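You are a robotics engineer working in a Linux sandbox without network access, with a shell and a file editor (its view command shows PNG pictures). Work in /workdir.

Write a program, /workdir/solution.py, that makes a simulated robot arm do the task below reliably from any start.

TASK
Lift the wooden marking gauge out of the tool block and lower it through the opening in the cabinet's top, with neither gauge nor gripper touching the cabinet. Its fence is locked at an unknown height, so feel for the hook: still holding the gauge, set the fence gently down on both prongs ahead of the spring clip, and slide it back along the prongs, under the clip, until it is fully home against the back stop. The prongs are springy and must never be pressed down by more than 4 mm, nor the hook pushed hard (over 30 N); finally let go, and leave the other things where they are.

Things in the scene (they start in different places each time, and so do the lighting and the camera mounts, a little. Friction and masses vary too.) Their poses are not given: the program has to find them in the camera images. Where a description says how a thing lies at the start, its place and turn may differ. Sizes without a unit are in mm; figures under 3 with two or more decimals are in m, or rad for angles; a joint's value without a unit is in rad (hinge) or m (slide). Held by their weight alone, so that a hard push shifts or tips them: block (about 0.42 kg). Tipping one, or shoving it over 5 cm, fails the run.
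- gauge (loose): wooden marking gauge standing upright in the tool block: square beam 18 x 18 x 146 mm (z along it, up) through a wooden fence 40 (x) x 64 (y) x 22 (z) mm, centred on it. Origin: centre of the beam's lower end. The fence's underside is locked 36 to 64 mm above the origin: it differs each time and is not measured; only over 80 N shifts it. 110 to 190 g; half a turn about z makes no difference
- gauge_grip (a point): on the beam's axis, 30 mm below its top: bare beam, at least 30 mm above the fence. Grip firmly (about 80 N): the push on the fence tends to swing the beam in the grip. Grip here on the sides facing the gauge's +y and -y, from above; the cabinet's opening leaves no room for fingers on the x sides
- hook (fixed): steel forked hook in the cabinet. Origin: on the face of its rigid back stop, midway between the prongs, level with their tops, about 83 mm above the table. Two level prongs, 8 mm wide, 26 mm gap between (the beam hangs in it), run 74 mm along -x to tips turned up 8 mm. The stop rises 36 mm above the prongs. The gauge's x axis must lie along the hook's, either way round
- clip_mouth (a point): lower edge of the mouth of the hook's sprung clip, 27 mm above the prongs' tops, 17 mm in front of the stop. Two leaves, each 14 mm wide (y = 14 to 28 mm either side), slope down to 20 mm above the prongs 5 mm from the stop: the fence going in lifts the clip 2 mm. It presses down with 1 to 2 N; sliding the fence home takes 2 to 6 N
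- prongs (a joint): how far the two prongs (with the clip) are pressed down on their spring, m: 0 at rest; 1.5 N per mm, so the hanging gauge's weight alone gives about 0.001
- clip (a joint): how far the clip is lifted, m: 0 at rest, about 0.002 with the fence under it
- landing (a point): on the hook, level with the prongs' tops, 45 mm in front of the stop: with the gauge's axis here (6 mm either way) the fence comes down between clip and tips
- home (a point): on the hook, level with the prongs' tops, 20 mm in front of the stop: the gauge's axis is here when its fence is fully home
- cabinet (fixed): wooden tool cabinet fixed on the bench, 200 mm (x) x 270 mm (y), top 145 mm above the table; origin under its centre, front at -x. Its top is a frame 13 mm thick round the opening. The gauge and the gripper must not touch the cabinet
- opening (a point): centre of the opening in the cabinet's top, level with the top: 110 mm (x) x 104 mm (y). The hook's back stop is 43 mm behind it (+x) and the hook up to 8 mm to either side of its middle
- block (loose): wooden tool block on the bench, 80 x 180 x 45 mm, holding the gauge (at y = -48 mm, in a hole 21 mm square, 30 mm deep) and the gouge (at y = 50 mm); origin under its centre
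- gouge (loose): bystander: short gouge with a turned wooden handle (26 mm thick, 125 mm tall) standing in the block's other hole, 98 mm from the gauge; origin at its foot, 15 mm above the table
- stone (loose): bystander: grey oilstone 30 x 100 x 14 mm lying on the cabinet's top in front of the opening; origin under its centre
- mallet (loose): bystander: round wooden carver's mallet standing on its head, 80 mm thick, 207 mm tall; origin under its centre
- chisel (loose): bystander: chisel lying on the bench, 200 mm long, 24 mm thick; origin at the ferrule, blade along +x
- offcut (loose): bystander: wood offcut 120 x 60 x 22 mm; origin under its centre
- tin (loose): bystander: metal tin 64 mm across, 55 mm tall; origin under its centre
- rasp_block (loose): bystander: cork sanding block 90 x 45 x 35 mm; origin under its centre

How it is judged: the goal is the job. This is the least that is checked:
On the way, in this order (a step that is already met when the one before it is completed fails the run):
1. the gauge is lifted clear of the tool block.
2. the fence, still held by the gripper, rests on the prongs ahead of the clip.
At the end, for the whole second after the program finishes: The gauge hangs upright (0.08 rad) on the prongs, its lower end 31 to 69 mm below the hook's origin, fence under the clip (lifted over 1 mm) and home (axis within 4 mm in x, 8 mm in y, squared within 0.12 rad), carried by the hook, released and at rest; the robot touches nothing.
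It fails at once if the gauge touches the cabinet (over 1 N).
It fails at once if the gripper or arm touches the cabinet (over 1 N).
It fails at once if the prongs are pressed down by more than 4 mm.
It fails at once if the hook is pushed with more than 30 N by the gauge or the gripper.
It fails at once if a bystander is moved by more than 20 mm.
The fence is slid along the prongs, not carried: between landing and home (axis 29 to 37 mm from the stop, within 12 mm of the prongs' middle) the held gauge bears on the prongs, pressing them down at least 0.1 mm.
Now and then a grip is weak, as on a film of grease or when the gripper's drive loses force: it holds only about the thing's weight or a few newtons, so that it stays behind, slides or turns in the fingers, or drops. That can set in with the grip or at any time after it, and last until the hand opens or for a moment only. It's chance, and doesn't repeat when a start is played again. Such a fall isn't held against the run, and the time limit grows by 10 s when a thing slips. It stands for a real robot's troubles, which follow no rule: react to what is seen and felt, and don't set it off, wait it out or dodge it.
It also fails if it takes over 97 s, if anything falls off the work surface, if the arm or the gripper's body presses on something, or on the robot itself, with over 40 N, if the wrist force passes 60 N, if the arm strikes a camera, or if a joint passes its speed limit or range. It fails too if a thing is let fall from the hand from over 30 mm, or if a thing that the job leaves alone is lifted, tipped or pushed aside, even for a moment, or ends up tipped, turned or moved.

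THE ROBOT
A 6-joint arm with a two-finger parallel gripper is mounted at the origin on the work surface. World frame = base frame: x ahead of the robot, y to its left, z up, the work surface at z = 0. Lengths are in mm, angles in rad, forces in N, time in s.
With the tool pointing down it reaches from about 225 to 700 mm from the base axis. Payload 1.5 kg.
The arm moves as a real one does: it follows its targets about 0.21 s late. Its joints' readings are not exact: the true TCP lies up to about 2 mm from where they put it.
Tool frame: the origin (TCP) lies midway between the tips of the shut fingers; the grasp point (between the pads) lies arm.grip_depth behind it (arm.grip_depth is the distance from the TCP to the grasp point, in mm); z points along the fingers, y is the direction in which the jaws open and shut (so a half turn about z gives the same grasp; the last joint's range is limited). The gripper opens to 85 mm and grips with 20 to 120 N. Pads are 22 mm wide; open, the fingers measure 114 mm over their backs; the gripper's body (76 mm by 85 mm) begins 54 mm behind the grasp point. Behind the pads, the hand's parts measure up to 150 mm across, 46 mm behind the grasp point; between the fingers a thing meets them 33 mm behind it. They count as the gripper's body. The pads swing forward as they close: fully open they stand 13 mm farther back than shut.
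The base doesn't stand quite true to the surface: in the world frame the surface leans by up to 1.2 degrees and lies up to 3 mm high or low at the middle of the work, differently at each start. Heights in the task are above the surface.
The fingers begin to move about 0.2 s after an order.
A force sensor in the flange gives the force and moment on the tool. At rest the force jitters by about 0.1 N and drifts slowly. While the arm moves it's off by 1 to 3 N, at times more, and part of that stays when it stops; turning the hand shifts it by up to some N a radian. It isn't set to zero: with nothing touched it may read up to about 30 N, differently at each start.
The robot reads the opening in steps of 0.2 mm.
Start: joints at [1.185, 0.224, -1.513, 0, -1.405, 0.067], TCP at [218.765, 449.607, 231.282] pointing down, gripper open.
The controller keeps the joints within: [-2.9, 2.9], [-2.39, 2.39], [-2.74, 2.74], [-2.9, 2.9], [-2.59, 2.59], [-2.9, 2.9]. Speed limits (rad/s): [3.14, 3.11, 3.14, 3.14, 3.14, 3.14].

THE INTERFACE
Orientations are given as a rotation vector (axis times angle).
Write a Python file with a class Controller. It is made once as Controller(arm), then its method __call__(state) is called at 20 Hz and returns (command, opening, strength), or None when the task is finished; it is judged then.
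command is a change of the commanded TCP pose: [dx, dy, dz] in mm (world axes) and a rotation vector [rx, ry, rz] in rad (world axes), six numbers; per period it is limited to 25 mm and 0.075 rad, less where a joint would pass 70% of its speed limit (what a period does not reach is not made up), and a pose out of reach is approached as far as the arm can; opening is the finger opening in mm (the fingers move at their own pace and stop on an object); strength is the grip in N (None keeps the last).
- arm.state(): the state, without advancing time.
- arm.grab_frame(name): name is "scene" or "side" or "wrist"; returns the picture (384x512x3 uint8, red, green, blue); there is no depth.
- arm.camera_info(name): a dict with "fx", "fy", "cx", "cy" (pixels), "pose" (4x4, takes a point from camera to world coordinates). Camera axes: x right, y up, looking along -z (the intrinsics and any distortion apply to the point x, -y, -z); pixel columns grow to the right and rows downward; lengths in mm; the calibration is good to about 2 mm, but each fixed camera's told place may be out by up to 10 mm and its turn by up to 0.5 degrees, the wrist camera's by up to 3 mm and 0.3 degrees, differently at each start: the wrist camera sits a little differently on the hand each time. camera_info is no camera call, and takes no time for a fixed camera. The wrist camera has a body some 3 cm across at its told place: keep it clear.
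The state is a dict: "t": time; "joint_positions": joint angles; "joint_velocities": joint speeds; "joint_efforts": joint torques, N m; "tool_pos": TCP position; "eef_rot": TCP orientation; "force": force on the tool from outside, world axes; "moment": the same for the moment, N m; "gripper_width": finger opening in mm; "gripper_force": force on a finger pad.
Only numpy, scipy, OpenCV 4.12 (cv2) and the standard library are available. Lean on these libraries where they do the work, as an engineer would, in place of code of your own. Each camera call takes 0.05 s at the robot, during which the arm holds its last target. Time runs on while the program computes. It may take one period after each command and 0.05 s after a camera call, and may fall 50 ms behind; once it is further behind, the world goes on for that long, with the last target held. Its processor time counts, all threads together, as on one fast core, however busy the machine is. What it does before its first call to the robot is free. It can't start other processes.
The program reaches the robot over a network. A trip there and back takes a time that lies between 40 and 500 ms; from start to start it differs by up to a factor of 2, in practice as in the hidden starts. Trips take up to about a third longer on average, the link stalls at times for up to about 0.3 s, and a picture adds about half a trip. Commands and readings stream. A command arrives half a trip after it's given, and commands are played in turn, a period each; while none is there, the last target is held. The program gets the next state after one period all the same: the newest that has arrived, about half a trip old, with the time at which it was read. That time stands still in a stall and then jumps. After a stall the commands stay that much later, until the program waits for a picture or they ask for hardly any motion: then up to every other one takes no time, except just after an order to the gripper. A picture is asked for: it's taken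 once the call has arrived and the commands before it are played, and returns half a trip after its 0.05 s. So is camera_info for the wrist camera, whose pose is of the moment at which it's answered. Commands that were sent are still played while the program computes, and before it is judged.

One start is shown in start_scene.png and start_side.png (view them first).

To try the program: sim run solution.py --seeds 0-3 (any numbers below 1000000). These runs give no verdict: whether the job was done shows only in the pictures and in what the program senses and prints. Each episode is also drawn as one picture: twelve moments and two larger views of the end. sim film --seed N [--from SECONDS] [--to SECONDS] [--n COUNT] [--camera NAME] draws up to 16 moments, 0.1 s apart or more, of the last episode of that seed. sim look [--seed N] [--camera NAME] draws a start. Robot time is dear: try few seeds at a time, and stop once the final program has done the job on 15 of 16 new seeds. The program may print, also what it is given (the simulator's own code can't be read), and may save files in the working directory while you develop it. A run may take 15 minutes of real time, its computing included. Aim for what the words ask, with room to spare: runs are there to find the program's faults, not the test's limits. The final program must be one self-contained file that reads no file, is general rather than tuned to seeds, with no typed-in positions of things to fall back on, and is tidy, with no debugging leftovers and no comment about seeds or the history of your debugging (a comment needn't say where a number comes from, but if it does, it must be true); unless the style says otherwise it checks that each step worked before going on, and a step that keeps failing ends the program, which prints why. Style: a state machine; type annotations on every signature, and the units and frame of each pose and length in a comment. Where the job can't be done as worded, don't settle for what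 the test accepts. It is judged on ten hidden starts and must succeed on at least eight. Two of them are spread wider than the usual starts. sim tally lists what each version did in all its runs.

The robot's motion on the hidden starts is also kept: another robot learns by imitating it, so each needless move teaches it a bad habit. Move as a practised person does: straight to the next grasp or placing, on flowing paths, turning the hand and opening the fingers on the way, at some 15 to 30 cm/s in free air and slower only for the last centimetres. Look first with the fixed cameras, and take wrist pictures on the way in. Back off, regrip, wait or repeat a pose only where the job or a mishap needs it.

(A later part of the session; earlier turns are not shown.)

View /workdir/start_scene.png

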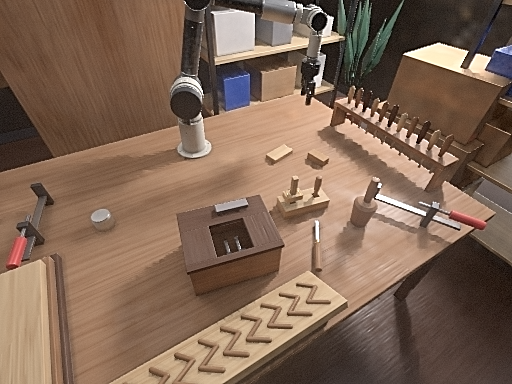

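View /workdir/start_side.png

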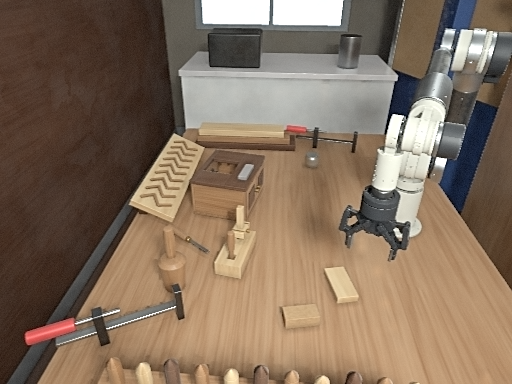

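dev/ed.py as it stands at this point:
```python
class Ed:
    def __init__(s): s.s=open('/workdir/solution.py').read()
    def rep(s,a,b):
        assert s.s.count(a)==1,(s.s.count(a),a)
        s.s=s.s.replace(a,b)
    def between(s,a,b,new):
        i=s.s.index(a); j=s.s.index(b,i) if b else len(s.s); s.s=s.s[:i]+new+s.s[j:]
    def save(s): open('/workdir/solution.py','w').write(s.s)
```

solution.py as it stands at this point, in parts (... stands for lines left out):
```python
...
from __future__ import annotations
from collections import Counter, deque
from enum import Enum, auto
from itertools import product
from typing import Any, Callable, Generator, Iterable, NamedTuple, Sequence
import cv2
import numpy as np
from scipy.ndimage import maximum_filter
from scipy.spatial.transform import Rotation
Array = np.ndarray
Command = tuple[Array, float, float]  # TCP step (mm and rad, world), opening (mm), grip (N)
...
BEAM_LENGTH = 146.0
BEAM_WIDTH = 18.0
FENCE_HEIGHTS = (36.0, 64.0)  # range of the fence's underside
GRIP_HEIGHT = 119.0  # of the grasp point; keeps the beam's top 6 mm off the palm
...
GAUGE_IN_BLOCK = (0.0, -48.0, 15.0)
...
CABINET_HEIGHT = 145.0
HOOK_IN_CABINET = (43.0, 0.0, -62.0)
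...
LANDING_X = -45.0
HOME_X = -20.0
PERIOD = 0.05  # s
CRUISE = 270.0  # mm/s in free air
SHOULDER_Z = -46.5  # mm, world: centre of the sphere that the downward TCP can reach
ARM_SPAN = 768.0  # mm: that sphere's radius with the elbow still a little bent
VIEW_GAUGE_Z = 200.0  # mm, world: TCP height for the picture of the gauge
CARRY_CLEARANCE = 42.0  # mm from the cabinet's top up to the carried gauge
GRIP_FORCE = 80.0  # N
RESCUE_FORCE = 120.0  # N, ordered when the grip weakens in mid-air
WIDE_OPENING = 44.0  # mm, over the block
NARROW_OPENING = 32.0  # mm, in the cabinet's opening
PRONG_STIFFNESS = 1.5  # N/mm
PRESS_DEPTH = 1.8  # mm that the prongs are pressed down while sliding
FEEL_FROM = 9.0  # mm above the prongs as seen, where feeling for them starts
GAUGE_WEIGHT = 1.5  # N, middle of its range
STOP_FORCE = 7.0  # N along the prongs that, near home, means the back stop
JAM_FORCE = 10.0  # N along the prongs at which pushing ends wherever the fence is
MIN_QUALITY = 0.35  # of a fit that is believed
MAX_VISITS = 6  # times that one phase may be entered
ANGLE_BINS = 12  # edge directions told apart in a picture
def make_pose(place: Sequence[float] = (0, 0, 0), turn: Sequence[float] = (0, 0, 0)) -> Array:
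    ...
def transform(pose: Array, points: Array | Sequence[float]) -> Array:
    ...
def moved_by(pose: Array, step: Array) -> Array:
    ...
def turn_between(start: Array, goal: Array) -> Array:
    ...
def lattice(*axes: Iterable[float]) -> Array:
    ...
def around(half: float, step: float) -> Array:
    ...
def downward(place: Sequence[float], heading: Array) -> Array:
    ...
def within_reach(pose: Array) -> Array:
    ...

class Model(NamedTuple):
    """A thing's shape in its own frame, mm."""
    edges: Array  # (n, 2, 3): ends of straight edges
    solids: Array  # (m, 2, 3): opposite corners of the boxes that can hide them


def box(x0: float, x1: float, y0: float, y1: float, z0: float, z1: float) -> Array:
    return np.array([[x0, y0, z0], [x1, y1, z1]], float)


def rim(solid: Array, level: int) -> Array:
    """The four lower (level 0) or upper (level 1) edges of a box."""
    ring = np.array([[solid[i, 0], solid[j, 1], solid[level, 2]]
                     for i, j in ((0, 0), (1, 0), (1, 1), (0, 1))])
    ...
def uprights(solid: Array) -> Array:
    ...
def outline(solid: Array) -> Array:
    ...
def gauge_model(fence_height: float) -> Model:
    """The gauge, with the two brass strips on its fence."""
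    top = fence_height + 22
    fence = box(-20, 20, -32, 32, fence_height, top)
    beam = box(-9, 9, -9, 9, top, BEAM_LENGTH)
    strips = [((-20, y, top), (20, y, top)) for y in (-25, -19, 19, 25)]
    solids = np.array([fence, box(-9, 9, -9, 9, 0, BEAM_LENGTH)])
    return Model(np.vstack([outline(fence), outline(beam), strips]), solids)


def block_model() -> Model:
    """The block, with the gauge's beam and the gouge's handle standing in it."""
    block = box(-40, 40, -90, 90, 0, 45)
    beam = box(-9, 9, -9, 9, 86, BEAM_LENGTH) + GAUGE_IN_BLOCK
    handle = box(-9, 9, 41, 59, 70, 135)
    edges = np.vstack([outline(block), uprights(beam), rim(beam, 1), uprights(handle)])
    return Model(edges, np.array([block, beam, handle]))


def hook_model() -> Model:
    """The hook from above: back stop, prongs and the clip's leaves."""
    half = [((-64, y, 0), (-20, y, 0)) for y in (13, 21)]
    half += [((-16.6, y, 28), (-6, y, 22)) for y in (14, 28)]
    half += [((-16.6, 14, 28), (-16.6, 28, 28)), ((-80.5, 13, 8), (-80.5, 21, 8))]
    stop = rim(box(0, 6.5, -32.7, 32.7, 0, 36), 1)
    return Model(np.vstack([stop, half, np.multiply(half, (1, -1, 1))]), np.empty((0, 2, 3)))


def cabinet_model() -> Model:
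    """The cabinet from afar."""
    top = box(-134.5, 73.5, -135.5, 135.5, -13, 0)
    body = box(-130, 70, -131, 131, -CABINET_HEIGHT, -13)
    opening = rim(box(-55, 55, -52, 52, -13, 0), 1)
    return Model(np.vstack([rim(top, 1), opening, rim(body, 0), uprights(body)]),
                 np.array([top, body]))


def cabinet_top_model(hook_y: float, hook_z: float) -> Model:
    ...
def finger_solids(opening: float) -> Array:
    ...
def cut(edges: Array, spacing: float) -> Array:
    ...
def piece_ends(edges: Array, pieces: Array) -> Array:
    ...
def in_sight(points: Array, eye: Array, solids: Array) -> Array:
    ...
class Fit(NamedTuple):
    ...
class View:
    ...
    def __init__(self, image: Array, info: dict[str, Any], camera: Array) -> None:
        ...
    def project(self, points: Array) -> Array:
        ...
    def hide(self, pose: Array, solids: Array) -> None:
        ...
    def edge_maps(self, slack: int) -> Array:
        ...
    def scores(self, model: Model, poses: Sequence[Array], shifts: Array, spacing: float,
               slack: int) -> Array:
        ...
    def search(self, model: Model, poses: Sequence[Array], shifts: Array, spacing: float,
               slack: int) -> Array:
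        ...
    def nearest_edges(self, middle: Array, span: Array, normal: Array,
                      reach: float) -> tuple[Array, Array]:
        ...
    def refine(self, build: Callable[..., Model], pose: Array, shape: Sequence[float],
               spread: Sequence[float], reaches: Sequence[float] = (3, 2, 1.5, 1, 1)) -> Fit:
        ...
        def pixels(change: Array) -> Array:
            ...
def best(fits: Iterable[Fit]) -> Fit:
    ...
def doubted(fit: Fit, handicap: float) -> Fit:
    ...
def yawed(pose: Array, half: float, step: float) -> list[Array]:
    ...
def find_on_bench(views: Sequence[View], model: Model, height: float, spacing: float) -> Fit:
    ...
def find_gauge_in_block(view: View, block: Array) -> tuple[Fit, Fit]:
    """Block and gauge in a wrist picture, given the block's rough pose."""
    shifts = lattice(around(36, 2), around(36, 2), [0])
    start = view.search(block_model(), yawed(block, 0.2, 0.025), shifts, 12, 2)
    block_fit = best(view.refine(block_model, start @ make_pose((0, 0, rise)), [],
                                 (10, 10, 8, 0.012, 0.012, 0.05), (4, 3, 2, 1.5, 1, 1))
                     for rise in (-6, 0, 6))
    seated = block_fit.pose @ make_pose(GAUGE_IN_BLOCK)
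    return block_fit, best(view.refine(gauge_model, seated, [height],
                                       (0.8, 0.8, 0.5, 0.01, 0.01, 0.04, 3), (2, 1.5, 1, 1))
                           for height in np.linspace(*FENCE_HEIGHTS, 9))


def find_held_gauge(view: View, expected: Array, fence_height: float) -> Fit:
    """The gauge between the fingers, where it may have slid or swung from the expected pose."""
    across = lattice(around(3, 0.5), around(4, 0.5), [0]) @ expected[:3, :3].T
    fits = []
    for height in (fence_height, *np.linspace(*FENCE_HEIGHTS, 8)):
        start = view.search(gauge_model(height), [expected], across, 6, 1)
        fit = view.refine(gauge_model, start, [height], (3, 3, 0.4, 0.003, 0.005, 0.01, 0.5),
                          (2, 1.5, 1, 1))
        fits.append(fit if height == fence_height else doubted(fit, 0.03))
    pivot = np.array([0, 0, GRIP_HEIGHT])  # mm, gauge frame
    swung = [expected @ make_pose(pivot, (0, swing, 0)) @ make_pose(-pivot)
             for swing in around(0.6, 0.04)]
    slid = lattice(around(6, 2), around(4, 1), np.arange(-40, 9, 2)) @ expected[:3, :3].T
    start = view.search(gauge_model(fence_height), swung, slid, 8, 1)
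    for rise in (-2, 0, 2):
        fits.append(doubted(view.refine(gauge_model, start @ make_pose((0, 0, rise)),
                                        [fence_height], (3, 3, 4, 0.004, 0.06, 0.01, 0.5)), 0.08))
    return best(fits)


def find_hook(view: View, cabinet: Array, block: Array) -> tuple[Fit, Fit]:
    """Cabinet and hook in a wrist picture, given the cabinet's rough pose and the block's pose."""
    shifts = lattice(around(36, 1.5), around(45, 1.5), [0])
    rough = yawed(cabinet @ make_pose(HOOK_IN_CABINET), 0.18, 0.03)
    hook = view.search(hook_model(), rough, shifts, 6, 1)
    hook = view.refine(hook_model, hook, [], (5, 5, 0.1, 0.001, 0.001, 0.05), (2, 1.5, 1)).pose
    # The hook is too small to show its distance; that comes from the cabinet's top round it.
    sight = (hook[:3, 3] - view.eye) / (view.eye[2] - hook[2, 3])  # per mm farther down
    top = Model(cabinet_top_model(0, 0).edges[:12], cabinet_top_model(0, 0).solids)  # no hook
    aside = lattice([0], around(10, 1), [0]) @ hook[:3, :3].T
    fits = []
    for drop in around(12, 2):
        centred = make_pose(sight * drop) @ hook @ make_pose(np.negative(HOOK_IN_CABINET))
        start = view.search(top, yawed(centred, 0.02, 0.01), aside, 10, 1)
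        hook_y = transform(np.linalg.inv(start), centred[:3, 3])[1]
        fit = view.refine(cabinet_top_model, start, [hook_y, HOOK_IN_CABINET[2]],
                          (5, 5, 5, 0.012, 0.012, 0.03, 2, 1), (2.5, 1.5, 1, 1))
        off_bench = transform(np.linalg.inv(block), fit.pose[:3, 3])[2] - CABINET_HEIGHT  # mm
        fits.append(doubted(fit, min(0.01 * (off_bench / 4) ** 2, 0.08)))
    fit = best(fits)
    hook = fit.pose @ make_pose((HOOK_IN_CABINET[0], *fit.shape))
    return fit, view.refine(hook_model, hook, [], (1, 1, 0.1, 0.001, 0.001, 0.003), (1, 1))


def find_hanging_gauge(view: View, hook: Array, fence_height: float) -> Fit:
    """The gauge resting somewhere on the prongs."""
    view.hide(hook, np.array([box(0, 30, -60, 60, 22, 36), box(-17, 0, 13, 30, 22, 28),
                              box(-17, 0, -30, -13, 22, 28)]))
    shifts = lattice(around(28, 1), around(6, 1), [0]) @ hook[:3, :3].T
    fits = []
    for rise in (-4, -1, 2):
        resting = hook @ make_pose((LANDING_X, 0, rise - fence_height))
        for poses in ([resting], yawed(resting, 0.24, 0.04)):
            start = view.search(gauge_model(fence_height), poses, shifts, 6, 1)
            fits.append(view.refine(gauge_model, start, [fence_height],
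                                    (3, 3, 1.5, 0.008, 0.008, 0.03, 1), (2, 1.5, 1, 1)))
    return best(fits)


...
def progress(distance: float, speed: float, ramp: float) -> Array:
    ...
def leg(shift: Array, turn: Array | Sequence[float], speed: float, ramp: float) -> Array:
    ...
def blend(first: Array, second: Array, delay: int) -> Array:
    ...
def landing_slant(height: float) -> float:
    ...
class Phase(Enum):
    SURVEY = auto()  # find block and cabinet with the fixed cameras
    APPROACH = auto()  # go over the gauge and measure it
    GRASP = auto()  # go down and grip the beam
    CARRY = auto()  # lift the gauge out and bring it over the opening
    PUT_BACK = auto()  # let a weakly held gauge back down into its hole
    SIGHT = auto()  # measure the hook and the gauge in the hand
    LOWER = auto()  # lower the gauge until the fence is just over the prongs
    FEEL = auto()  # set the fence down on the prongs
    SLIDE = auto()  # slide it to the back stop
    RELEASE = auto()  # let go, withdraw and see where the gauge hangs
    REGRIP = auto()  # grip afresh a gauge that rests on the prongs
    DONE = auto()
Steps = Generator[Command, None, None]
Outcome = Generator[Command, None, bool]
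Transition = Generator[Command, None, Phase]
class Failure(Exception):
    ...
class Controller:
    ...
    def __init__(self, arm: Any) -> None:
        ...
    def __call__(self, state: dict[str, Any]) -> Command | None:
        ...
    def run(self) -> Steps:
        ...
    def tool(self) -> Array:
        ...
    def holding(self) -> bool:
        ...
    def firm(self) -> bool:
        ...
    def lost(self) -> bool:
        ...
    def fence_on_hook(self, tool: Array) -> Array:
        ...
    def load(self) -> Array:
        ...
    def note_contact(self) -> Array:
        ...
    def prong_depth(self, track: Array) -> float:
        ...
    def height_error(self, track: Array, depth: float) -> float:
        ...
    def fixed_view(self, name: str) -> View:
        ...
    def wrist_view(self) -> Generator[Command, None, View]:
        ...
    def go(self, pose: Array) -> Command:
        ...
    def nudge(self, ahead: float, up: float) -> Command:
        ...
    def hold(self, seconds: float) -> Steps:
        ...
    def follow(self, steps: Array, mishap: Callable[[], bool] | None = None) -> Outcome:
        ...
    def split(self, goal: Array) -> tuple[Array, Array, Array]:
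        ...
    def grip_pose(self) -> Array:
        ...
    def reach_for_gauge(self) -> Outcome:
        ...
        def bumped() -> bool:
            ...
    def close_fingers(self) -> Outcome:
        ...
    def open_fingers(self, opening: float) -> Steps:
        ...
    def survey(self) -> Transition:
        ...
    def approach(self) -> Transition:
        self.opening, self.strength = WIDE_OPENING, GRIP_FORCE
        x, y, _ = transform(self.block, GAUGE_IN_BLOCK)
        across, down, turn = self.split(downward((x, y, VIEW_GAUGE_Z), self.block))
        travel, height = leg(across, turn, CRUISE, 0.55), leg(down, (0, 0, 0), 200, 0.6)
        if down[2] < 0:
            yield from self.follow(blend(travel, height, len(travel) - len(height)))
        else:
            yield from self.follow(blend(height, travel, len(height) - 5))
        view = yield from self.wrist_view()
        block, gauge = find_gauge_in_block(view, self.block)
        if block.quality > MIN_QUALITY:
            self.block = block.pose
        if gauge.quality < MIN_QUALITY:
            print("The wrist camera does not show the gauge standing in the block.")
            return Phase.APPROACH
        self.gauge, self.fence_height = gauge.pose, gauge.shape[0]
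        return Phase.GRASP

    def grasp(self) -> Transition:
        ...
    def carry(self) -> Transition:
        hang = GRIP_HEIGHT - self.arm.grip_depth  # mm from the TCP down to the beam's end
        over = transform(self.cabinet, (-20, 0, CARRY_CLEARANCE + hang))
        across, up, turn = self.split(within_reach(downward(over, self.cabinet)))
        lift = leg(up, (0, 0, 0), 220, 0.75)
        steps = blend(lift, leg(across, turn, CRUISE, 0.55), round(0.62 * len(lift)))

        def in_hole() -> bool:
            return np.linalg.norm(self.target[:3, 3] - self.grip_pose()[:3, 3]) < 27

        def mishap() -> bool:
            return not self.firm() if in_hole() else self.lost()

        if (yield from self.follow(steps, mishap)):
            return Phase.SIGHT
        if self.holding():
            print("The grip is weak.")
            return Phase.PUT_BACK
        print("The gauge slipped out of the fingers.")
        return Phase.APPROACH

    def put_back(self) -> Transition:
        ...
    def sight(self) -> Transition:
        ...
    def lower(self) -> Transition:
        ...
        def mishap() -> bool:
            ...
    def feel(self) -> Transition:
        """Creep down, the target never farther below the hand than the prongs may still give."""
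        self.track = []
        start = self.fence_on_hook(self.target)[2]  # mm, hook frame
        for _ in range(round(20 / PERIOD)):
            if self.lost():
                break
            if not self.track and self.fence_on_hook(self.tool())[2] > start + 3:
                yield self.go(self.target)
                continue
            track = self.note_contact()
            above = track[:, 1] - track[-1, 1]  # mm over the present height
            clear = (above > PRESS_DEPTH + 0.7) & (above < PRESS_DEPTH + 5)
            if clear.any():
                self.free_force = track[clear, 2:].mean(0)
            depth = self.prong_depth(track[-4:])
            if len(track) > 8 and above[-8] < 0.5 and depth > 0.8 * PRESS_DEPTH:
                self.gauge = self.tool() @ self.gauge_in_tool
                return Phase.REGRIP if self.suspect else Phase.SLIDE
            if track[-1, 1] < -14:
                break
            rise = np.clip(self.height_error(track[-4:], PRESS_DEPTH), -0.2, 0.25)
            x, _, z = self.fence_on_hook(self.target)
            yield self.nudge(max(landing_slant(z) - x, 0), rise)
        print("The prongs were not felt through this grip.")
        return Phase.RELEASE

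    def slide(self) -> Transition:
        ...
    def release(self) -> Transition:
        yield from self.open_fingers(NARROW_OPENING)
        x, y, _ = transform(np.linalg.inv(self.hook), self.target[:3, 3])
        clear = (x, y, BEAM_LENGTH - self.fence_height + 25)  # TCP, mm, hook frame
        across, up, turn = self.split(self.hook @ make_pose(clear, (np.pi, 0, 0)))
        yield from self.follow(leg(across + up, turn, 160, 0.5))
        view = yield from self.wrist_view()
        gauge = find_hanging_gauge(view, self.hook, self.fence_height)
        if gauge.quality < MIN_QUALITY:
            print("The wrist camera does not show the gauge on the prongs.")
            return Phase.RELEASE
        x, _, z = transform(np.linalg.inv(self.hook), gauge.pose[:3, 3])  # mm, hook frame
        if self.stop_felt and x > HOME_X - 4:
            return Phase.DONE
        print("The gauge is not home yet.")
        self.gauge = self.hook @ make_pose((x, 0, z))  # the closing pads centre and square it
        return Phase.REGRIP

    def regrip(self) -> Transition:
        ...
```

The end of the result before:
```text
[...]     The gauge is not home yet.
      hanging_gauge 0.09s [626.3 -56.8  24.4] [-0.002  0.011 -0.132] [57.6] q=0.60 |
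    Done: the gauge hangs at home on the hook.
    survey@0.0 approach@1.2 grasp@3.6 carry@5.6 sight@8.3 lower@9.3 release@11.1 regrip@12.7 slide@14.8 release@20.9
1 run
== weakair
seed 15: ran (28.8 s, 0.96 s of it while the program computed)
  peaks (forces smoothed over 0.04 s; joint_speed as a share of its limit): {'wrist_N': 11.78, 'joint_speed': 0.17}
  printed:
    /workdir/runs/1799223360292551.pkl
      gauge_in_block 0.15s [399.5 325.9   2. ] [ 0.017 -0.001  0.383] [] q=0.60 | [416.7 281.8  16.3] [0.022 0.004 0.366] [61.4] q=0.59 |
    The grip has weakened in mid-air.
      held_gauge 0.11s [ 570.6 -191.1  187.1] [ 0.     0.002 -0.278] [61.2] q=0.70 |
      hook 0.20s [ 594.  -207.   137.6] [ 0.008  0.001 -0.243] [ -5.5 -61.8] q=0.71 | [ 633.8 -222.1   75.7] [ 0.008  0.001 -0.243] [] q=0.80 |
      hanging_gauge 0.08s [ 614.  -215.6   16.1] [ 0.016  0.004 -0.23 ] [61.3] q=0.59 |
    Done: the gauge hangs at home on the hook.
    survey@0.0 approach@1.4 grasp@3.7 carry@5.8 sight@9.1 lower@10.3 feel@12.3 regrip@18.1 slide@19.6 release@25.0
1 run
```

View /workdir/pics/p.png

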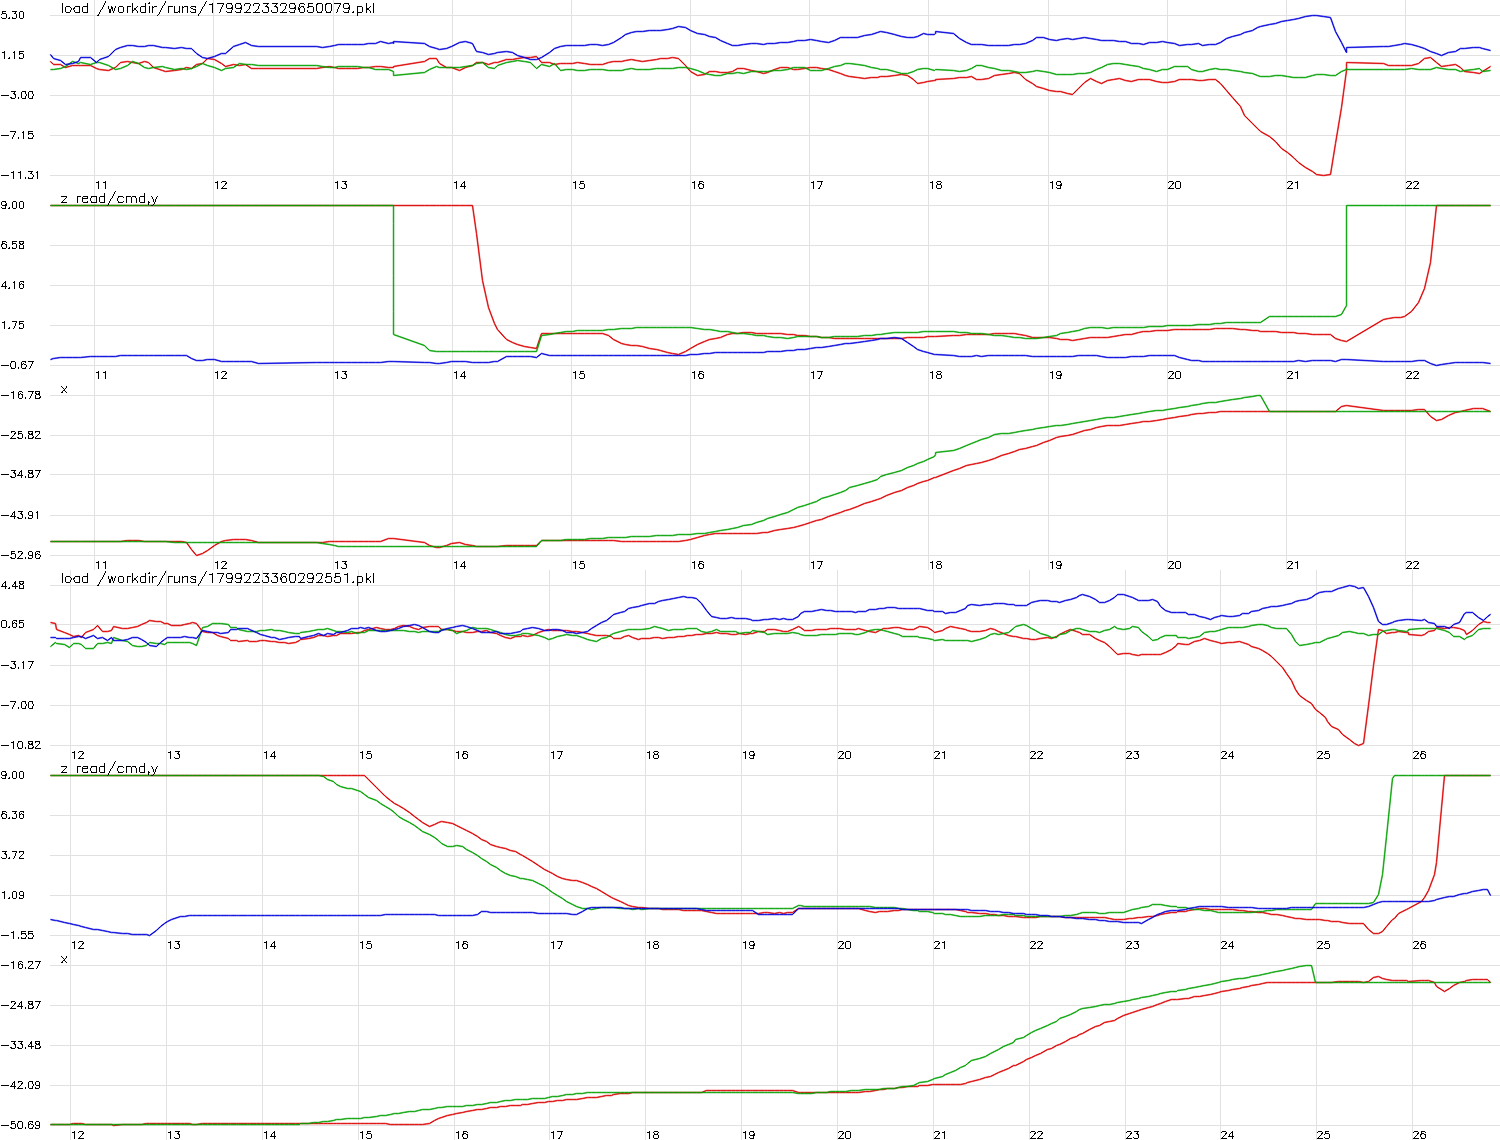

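```bash
cd /workdir/dev; python3 - <<'E'
from ed import Ed
e=Ed()
e.rep('''    view.hide(hook, np.array([box(0, 30, -60, 60, 22, 36), box(-17, 0, 13, 30, 22, 28),
                              box(-17, 0, -30, -13, 22, 28)]))
    shifts = lattice(around(28, 1), around(6, 1), [0]) @ hook[:3, :3].T
    fits = []
    for rise in (-4, -1, 2):
''','''    stop_and_clip = [box(0, 30, -60, 60, 22, 36), box(-17, 0, 13, 30, 22, 28),
                     box(-17, 0, -30, -13, 22, 28)]  # mm, hook frame
    view.hide(hook, np.array(stop_and_clip))
    shifts = lattice(around(28, 1), around(6, 1), [0]) @ hook[:3, :3].T  # mm, world
    fits = []
    for rise in (-4, -1, 2):  # of the fence, mm, hook frame
''')
e.rep("lattice(around(36, 2), around(36, 2), [0])","lattice(around(36, 2), around(36, 2), [0])  # mm, world")
e.rep("lattice(around(36, 1.5), around(45, 1.5), [0])","lattice(around(36, 1.5), around(45, 1.5), [0])  # mm, world")
e.rep("around(4, 0.5), [0]) @ expected[:3, :3].T","around(4, 0.5), [0]) @ expected[:3, :3].T  # mm, world")
e.rep("    slid = lattice(around(6, 2), around(4, 1), np.arange(-40, 9, 2)) @ expected[:3, :3].T\n    start = view.search(gauge_model(fence_height), swung, slid, 8, 1)",
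"    slid = lattice(around(6, 2), around(4, 1), np.arange(-40, 9, 2))  # mm, gauge frame\n    start = view.search(gauge_model(fence_height), swung, slid @ expected[:3, :3].T, 8, 1)")
e.rep("around(10, 1), [0]) @ hook[:3, :3].T","around(10, 1), [0]) @ hook[:3, :3].T  # mm, world")
e.rep("for drop in around(12, 2):","for drop in around(12, 2):  # mm, world")
e.rep("centred[:3, 3])[1]\n","centred[:3, 3])[1]  # mm, cabinet frame\n")
e.rep("x, y, _ = transform(self.block, GAUGE_IN_BLOCK)","x, y, _ = transform(self.block, GAUGE_IN_BLOCK)  # mm, world")
e.rep("(-20, 0, CARRY_CLEARANCE + hang))","(-20, 0, CARRY_CLEARANCE + hang))  # TCP, mm, world")
e.rep("x, _, z = self.fence_on_hook(self.target)","x, _, z = self.fence_on_hook(self.target)  # mm, hook frame")
e.rep("x, y, _ = transform(np.linalg.inv(self.hook), self.target[:3, 3])","x, y, _ = transform(np.linalg.inv(self.hook), self.target[:3, 3])  # mm, hook frame")
e.rep("def box(x0: float, x1: float, y0: float, y1: float, z0: float, z1: float) -> Array:\n","def box(x0: float, x1: float, y0: float, y1: float, z0: float, z1: float) -> Array:\n    \"\"\"Opposite corners of a box square to its frame's axes, mm.\"\"\"\n")
e.rep('"""The gauge, with the two brass strips on its fence."""','"""The gauge, with the two brass strips on its fence (mm, gauge frame)."""')
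e.rep('''handle standing in it."""''','''handle standing in it (mm, block frame)."""''')
e.rep('''prongs and the clip's leaves."""''','''prongs and the clip's leaves (mm, hook frame)."""''')
e.rep('"""The cabinet from afar."""','"""The cabinet from afar (mm, cabinet frame)."""')
e.save()
E
cd ..; awk 'length>100{print FNR}' solution.py; sed -n '706,900p' solution.py; sim run solution.py --seeds 100-107
```

```text

    def survey(self) -> Transition:
        self.wrist_info = self.arm.camera_info("wrist")
        self.target = self.tool()
        self.camera_in_tool = np.linalg.inv(self.target) @ self.wrist_info["pose"]
        views = [self.fixed_view("scene"), self.fixed_view("side")]
        cabinet = find_on_bench(views, cabinet_model(), CABINET_HEIGHT, 35)
        block = find_on_bench(views, block_model(), 0, 22)
        yield self.go(self.target)
        if min(cabinet.quality, block.quality) < MIN_QUALITY:
            print("The fixed cameras do not show both cabinet and block.")
            return Phase.SURVEY
        self.cabinet, self.block = cabinet.pose, block.pose
        return Phase.APPROACH

    def approach(self) -> Transition:
        self.opening, self.strength = WIDE_OPENING, GRIP_FORCE
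        x, y, _ = transform(self.block, GAUGE_IN_BLOCK)  # mm, world
        across, down, turn = self.split(downward((x, y, VIEW_GAUGE_Z), self.block))
        travel, height = leg(across, turn, CRUISE, 0.55), leg(down, (0, 0, 0), 200, 0.6)
        if down[2] < 0:
            yield from self.follow(blend(travel, height, len(travel) - len(height)))
        else:
            yield from self.follow(blend(height, travel, len(height) - 5))
        view = yield from self.wrist_view()
        block, gauge = find_gauge_in_block(view, self.block)
        if block.quality > MIN_QUALITY:
            self.block = block.pose
        if gauge.quality < MIN_QUALITY:
            print("The wrist camera does not show the gauge standing in the block.")
            return Phase.APPROACH
        self.gauge, self.fence_height = gauge.pose, gauge.shape[0]
        return Phase.GRASP

    def grasp(self) -> Transition:
        if not (yield from self.reach_for_gauge()):
            print("The hand met something on its way to the beam.")
            return Phase.APPROACH
        if (yield from self.close_fingers()):
            return Phase.CARRY
        on_beam = self.holding()
        yield from self.open_fingers(NARROW_OPENING)
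        return Phase.GRASP if on_beam else Phase.APPROACH

    def carry(self) -> Transition:
        hang = GRIP_HEIGHT - self.arm.grip_depth  # mm from the TCP down to the beam's end
        over = transform(self.cabinet, (-20, 0, CARRY_CLEARANCE + hang))  # TCP, mm, world
        across, up, turn = self.split(within_reach(downward(over, self.cabinet)))
        lift = leg(up, (0, 0, 0), 220, 0.75)
        steps = blend(lift, leg(across, turn, CRUISE, 0.55), round(0.62 * len(lift)))

        def in_hole() -> bool:
            return np.linalg.norm(self.target[:3, 3] - self.grip_pose()[:3, 3]) < 27

        def mishap() -> bool:
            return not self.firm() if in_hole() else self.lost()

        if (yield from self.follow(steps, mishap)):
            return Phase.SIGHT
        if self.holding():
            print("The grip is weak.")
            return Phase.PUT_BACK
        print("The gauge slipped out of the fingers.")
        return Phase.APPROACH

    def put_back(self) -> Transition:
        """Go down, the target close under the hand in case the gauge has slid and lands early."""
        seat = self.grip_pose()
        free = self.state["force"][2]  # N, world
        for k in range(round(5 / PERIOD)):
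            to_go = self.target[2, 3] - seat[2, 3]  # mm
            lead = self.state["tool_pos"][2] - self.target[2, 3]  # mm
            if self.state["force"][2] - free > 5 or (to_go < 0.1 and lead < 2 and k > 10):
                break
            drop = np.clip(min(to_go, 5 - lead), 0, 0.8)
            yield self.go(make_pose(seat[:3, 2] * drop) @ self.target)
        yield from self.open_fingers(NARROW_OPENING)
        return Phase.GRASP

    def sight(self) -> Transition:
        view = yield from self.wrist_view()
        if self.lost():
            raise Failure("the gauge fell over the cabinet")
        tool = self.tool()
        expected = tool @ self.gauge_in_tool
        gauge = find_held_gauge(view, expected, self.fence_height)
        view.hide(gauge.pose, gauge_model(*gauge.shape).solids)
        cabinet, hook = find_hook(view, self.cabinet, self.block)
        if min(gauge.quality, cabinet.quality, hook.quality) < MIN_QUALITY:
            print("The wrist camera does not show both hook and gauge.")
            return Phase.SIGHT
        sunk = expected[2, 3] + self.fence_height - gauge.pose[2, 3] - gauge.shape[0]  # mm
        if sunk > 8 or abs(turn_between(expected, gauge.pose) @ expected[:3, 1]) > 0.08:
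            print("The gauge has moved in the fingers.")
            self.suspect = True
        # Block and cabinet lean with the bench: the mean of the two fits is the better guess.
        lean = np.cross(hook.pose[:3, 2], self.block[:3, 2]) / 2  # rad, world
        self.cabinet, self.hook = cabinet.pose, moved_by(hook.pose, np.r_[0, 0, 0, lean])
        self.gauge_in_tool, self.fence_height = np.linalg.inv(tool) @ gauge.pose, gauge.shape[0]
        self.jaw_middle = transform(self.gauge_in_tool, (0, 0, self.fence_height))[1]
        self.state = self.arm.state()
        self.target = self.tool()
        self.free_force = self.state["force"]
        return Phase.LOWER

    def lower(self) -> Transition:
        height = FEEL_FROM + (6 if self.suspect else 0)  # mm, hook frame
        gauge = self.hook @ make_pose((landing_slant(height), 0, height - self.fence_height))
        across, down, turn = self.split(gauge @ np.linalg.inv(self.gauge_in_tool))
        line_up = leg(across, turn, 100, 0.45)
        steps = blend(line_up, leg(down, (0, 0, 0), 140, 0.8), len(line_up) - 11)

        def mishap() -> bool:
            return self.lost() or self.load()[2] > 5

        if (yield from self.follow(steps, mishap)):
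            return Phase.FEEL
        if self.holding():
            print("The gauge met something on the way down.")
            return Phase.CARRY
        print("The gauge slipped out of the fingers.")
        return Phase.RELEASE

    def feel(self) -> Transition:
        """Creep down, the target never farther below the hand than the prongs may still give."""
        self.track = []
        start = self.fence_on_hook(self.target)[2]  # mm, hook frame
        for _ in range(round(20 / PERIOD)):
            if self.lost():
                break
            if not self.track and self.fence_on_hook(self.tool())[2] > start + 3:
                yield self.go(self.target)
                continue
            track = self.note_contact()
            above = track[:, 1] - track[-1, 1]  # mm over the present height
            clear = (above > PRESS_DEPTH + 0.7) & (above < PRESS_DEPTH + 5)
            if clear.any():
                self.free_force = track[clear, 2:].mean(0)
            depth = self.prong_depth(track[-4:])
            if len(track) > 8 and above[-8] < 0.5 and depth > 0.8 * PRESS_DEPTH:
                self.gauge = self.tool() @ self.gauge_in_tool
                return Phase.REGRIP if self.suspect else Phase.SLIDE
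            if track[-1, 1] < -14:
                break
            rise = np.clip(self.height_error(track[-4:], PRESS_DEPTH), -0.2, 0.25)
            x, _, z = self.fence_on_hook(self.target)  # mm, hook frame
            yield self.nudge(max(landing_slant(z) - x, 0), rise)
        print("The prongs were not felt through this grip.")
        return Phase.RELEASE

    def slide(self) -> Transition:
        """Push along the prongs, bearing on them lightly, until the stop is felt."""
        speed = 1.2  # mm/s, until the joints have broken loose
        for _ in range(round(15 / PERIOD)):
            track = self.note_contact()
            sent, reached = self.fence_on_hook(self.target)[0], track[-1, 0]  # mm, hook frame
            push = -self.load()[0]  # N
            near_home = reached > HOME_X - 2.5
            if push > (STOP_FORCE if near_home else JAM_FORCE):
                self.stop_felt = True
                yield self.nudge(reached - sent, 0.4)
                return Phase.RELEASE
            if not self.holding() or reached > HOME_X + 4:
                break
            if not self.firm():
                print("The grip has weakened.")
                self.gauge = self.target @ self.gauge_in_tool
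                return Phase.REGRIP
            under_way = reached - track[:, 0].min() > 0.7
            if under_way:
                speed = min(speed + 0.6, 10 if sent < HOME_X - 6 else 4)
            depth = PRESS_DEPTH if under_way and reached < HOME_X - 7 else 1.2
            rise = np.clip(self.height_error(track[-12:], depth), -0.04, 0.08)
            if push > (3 if near_home else STOP_FORCE):
                rise = 0  # friction on the stop would pass for pressure on the prongs
            elif self.prong_depth(track[-3:]) > PRESS_DEPTH + 1:
                speed, rise = 1.2, 0.08
            held_back = sent > max(HOME_X, reached + 5)
            yield self.nudge(0 if held_back else speed * PERIOD, rise)
        print("The gauge gave way in the fingers before the stop was felt.")
        return Phase.RELEASE

    def release(self) -> Transition:
        yield from self.open_fingers(NARROW_OPENING)
        x, y, _ = transform(np.linalg.inv(self.hook), self.target[:3, 3])  # mm, hook frame
        clear = (x, y, BEAM_LENGTH - self.fence_height + 25)  # TCP, mm, hook frame
        across, up, turn = self.split(self.hook @ make_pose(clear, (np.pi, 0, 0)))
        yield from self.follow(leg(across + up, turn, 160, 0.5))
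        view = yield from self.wrist_view()
        gauge = find_hanging_gauge(view, self.hook, self.fence_height)
        if gauge.quality < MIN_QUALITY:
            print("The wrist camera does not show the gauge on the prongs.")
            return Phase.RELEASE
        x, _, z = transform(np.linalg.inv(self.hook), gauge.pose[:3, 3])  # mm, hook frame
        if self.stop_felt and x > HOME_X - 4:
seed 100: ran (24.62 s, 0.92 s of it while the program computed)
  peaks (forces smoothed over 0.04 s; joint_speed as a share of its limit): {'wrist_N': 11.32, 'joint_speed': 0.16}
  printed:
    Done: the gauge hangs at home on the hook.
seed 101: ran (26.84 s, 0.93 s of it while the program computed)
  peaks (forces smoothed over 0.04 s; joint_speed as a share of its limit): {'wrist_N': 9.17, 'joint_speed': 0.29}
  printed:
    The grip has weakened in mid-air.
    Done: the gauge hangs at home on the hook.
seed 102: ran (23.54 s, 1.08 s of it while the program computed)
  peaks (forces smoothed over 0.04 s; joint_speed as a share of its limit): {'wrist_N': 10.37, 'joint_speed': 0.19}
  printed:
    Done: the gauge hangs at home on the hook.
seed 103: ran (25.03 s, 0.98 s of it while the program computed)
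  peaks (forces smoothed over 0.04 s; joint_speed as a share of its limit): {'wrist_N': 12.46, 'joint_speed': 0.17}
  printed:
    Done: the gauge hangs at home on the hook.
seed 104: ran (26.77 s, 0.98 s of it while the program computed)
  peaks (forces smoothed over 0.04 s; joint_speed as a share of its limit): {'wrist_N': 12.14, 'joint_speed': 0.23}
  printed:
    Done: the gauge hangs at home on the hook.
seed 105: ran (23.87 s, 0.86 s of it while the program computed)
  peaks (forces smoothed over 0.04 s; joint_speed as a share of its limit): {'wrist_N': 11.11, 'joint_speed': 0.21}
  printed:
    Done: the gauge hangs at home on the hook.
seed 106: ran (24.12 s, 0.91 s of it while the program computed)
  peaks (forces smoothed over 0.04 s; joint_speed as a share of its limit): {'wrist_N': 11.77, 'joint_speed': 0.21}
  printed:
    Done: the gauge hangs at home on the hook.
seed 107: ran (23.07 s, 0.93 s of it while the program computed)
  peaks (forces smoothed over 0.04 s; joint_speed as a share of its limit): {'wrist_N': 11.27, 'joint_speed': 0.29}
  printed:
    Done: the gauge hangs at home on the hook.
seed 100 drawn, picture: /workdir/pics/film_57_100.png
seed 101 drawn, picture: /workdir/pics/film_57_101.png
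seed 102 drawn, picture: /workdir/pics/film_57_102.png
seed 103 drawn, picture: /workdir/pics/film_57_103.png
seed 104 drawn, picture: /workdir/pics/film_57_104.png
seed 105 drawn, picture: /workdir/pics/film_57_105.png
seed 106 drawn, picture: /workdir/pics/film_57_106.png
seed 107 drawn, picture: /workdir/pics/film_57_107.png
8 run
```

View /workdir/pics/film_57_101.png

```bash
cd /workdir; sim film --seed 104 --from 4 --to 14 --n 16 --camera side
```

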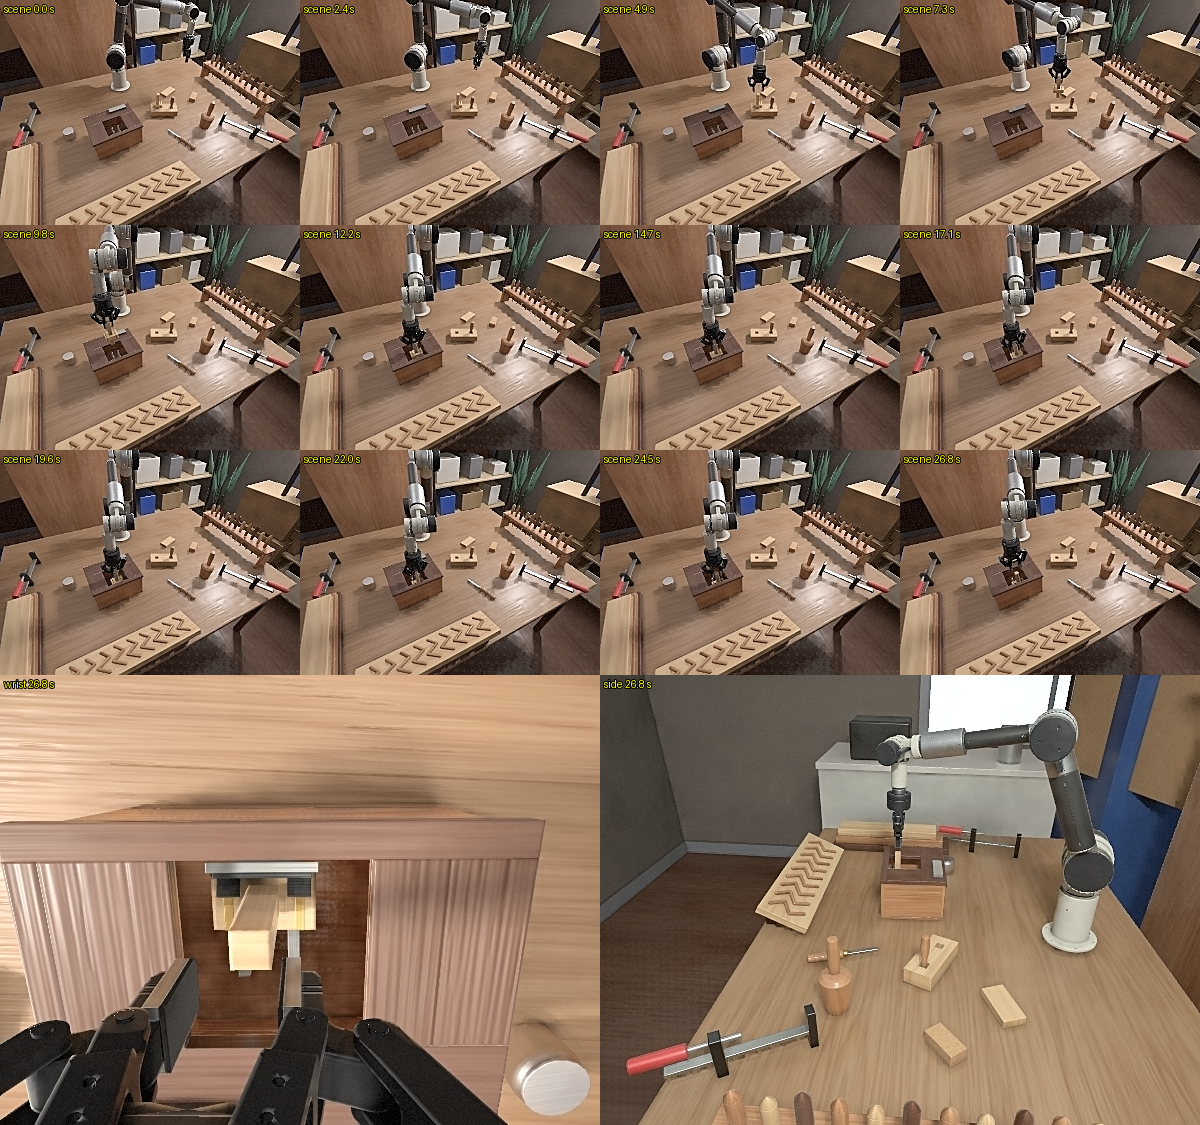

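```text
picture: /workdir/pics/part_0_104.png
```

View /workdir/pics/part_0_104.png

```bash
cd /workdir; sim run solution.py --seeds 108-115 | grep -v drawn; python3 - <<'E'
import cv2,glob,numpy as np
T=[]
for s in range(100,116):
    im=cv2.imread(sorted(glob.glob(f'/workdir/pics/film_*_{s}.png'))[-1]); t=im[800:1050,110:430].copy(); cv2.putText(t,str(s),(4,18),0,.6,(0,255,255),2)
    T.append(np.hstack([t,cv2.resize(im[790:1125,720:1080],(269,250))]))
cv2.imwrite('/workdir/pics/ends.png',np.vstack([np.hstack(T[i:i+4]) for i in range(0,16,4)]))
E
```

View /workdir/pics/ends.png

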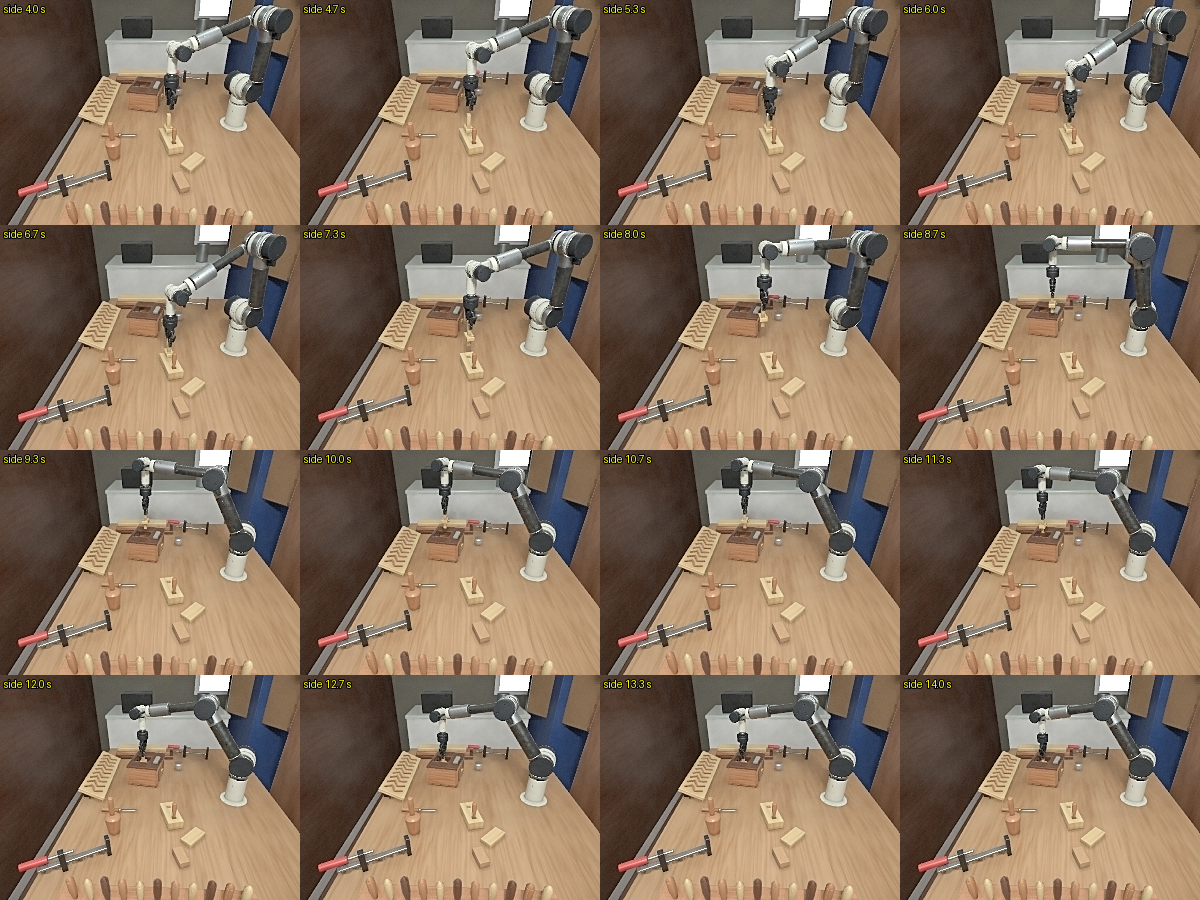

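```text
seed 108: ran (25.18 s, 0.96 s of it while the program computed)
  peaks (forces smoothed over 0.04 s; joint_speed as a share of its limit): {'wrist_N': 11.86, 'joint_speed': 0.22}
  printed:
    Done: the gauge hangs at home on the hook.
seed 109: ran (25.32 s, 0.98 s of it while the program computed)
  peaks (forces smoothed over 0.04 s; joint_speed as a share of its limit): {'wrist_N': 10.04, 'joint_speed': 0.25}
  printed:
    Done: the gauge hangs at home on the hook.
seed 110: ran (25.02 s, 1.02 s of it while the program computed)
  peaks (forces smoothed over 0.04 s; joint_speed as a share of its limit): {'wrist_N': 11.29, 'joint_speed': 0.19}
  printed:
    Done: the gauge hangs at home on the hook.
seed 111: ran (24.02 s, 0.96 s of it while the program computed)
  peaks (forces smoothed over 0.04 s; joint_speed as a share of its limit): {'wrist_N': 11.35, 'joint_speed': 0.19}
  printed:
    Done: the gauge hangs at home on the hook.
seed 112: ran (29.55 s, 0.92 s of it while the program computed)
  peaks (forces smoothed over 0.04 s; joint_speed as a share of its limit): {'wrist_N': 13.0, 'joint_speed': 0.18}
  printed:
    The grip is weak.
    The gauge is not home yet.
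    Done: the gauge hangs at home on the hook.
seed 113: ran (25.26 s, 1.04 s of it while the program computed)
  peaks (forces smoothed over 0.04 s; joint_speed as a share of its limit): {'wrist_N': 11.13, 'joint_speed': 0.23}
  printed:
    Done: the gauge hangs at home on the hook.
seed 114: ran (34.13 s, 1.12 s of it while the program computed)
  peaks (forces smoothed over 0.04 s; joint_speed as a share of its limit): {'wrist_N': 13.14, 'joint_speed': 0.27}
  printed:
    The grip has weakened in mid-air.
    The gauge slipped out of the fingers.
    The grip is weak.
    The grip has weakened in mid-air.
    Done: the gauge hangs at home on the hook.
seed 115: ran (23.52 s, 0.97 s of it while the program computed)
  peaks (forces smoothed over 0.04 s; joint_speed as a share of its limit): {'wrist_N': 11.77, 'joint_speed': 0.26}
  printed:
    Done: the gauge hangs at home on the hook.
8 run
```

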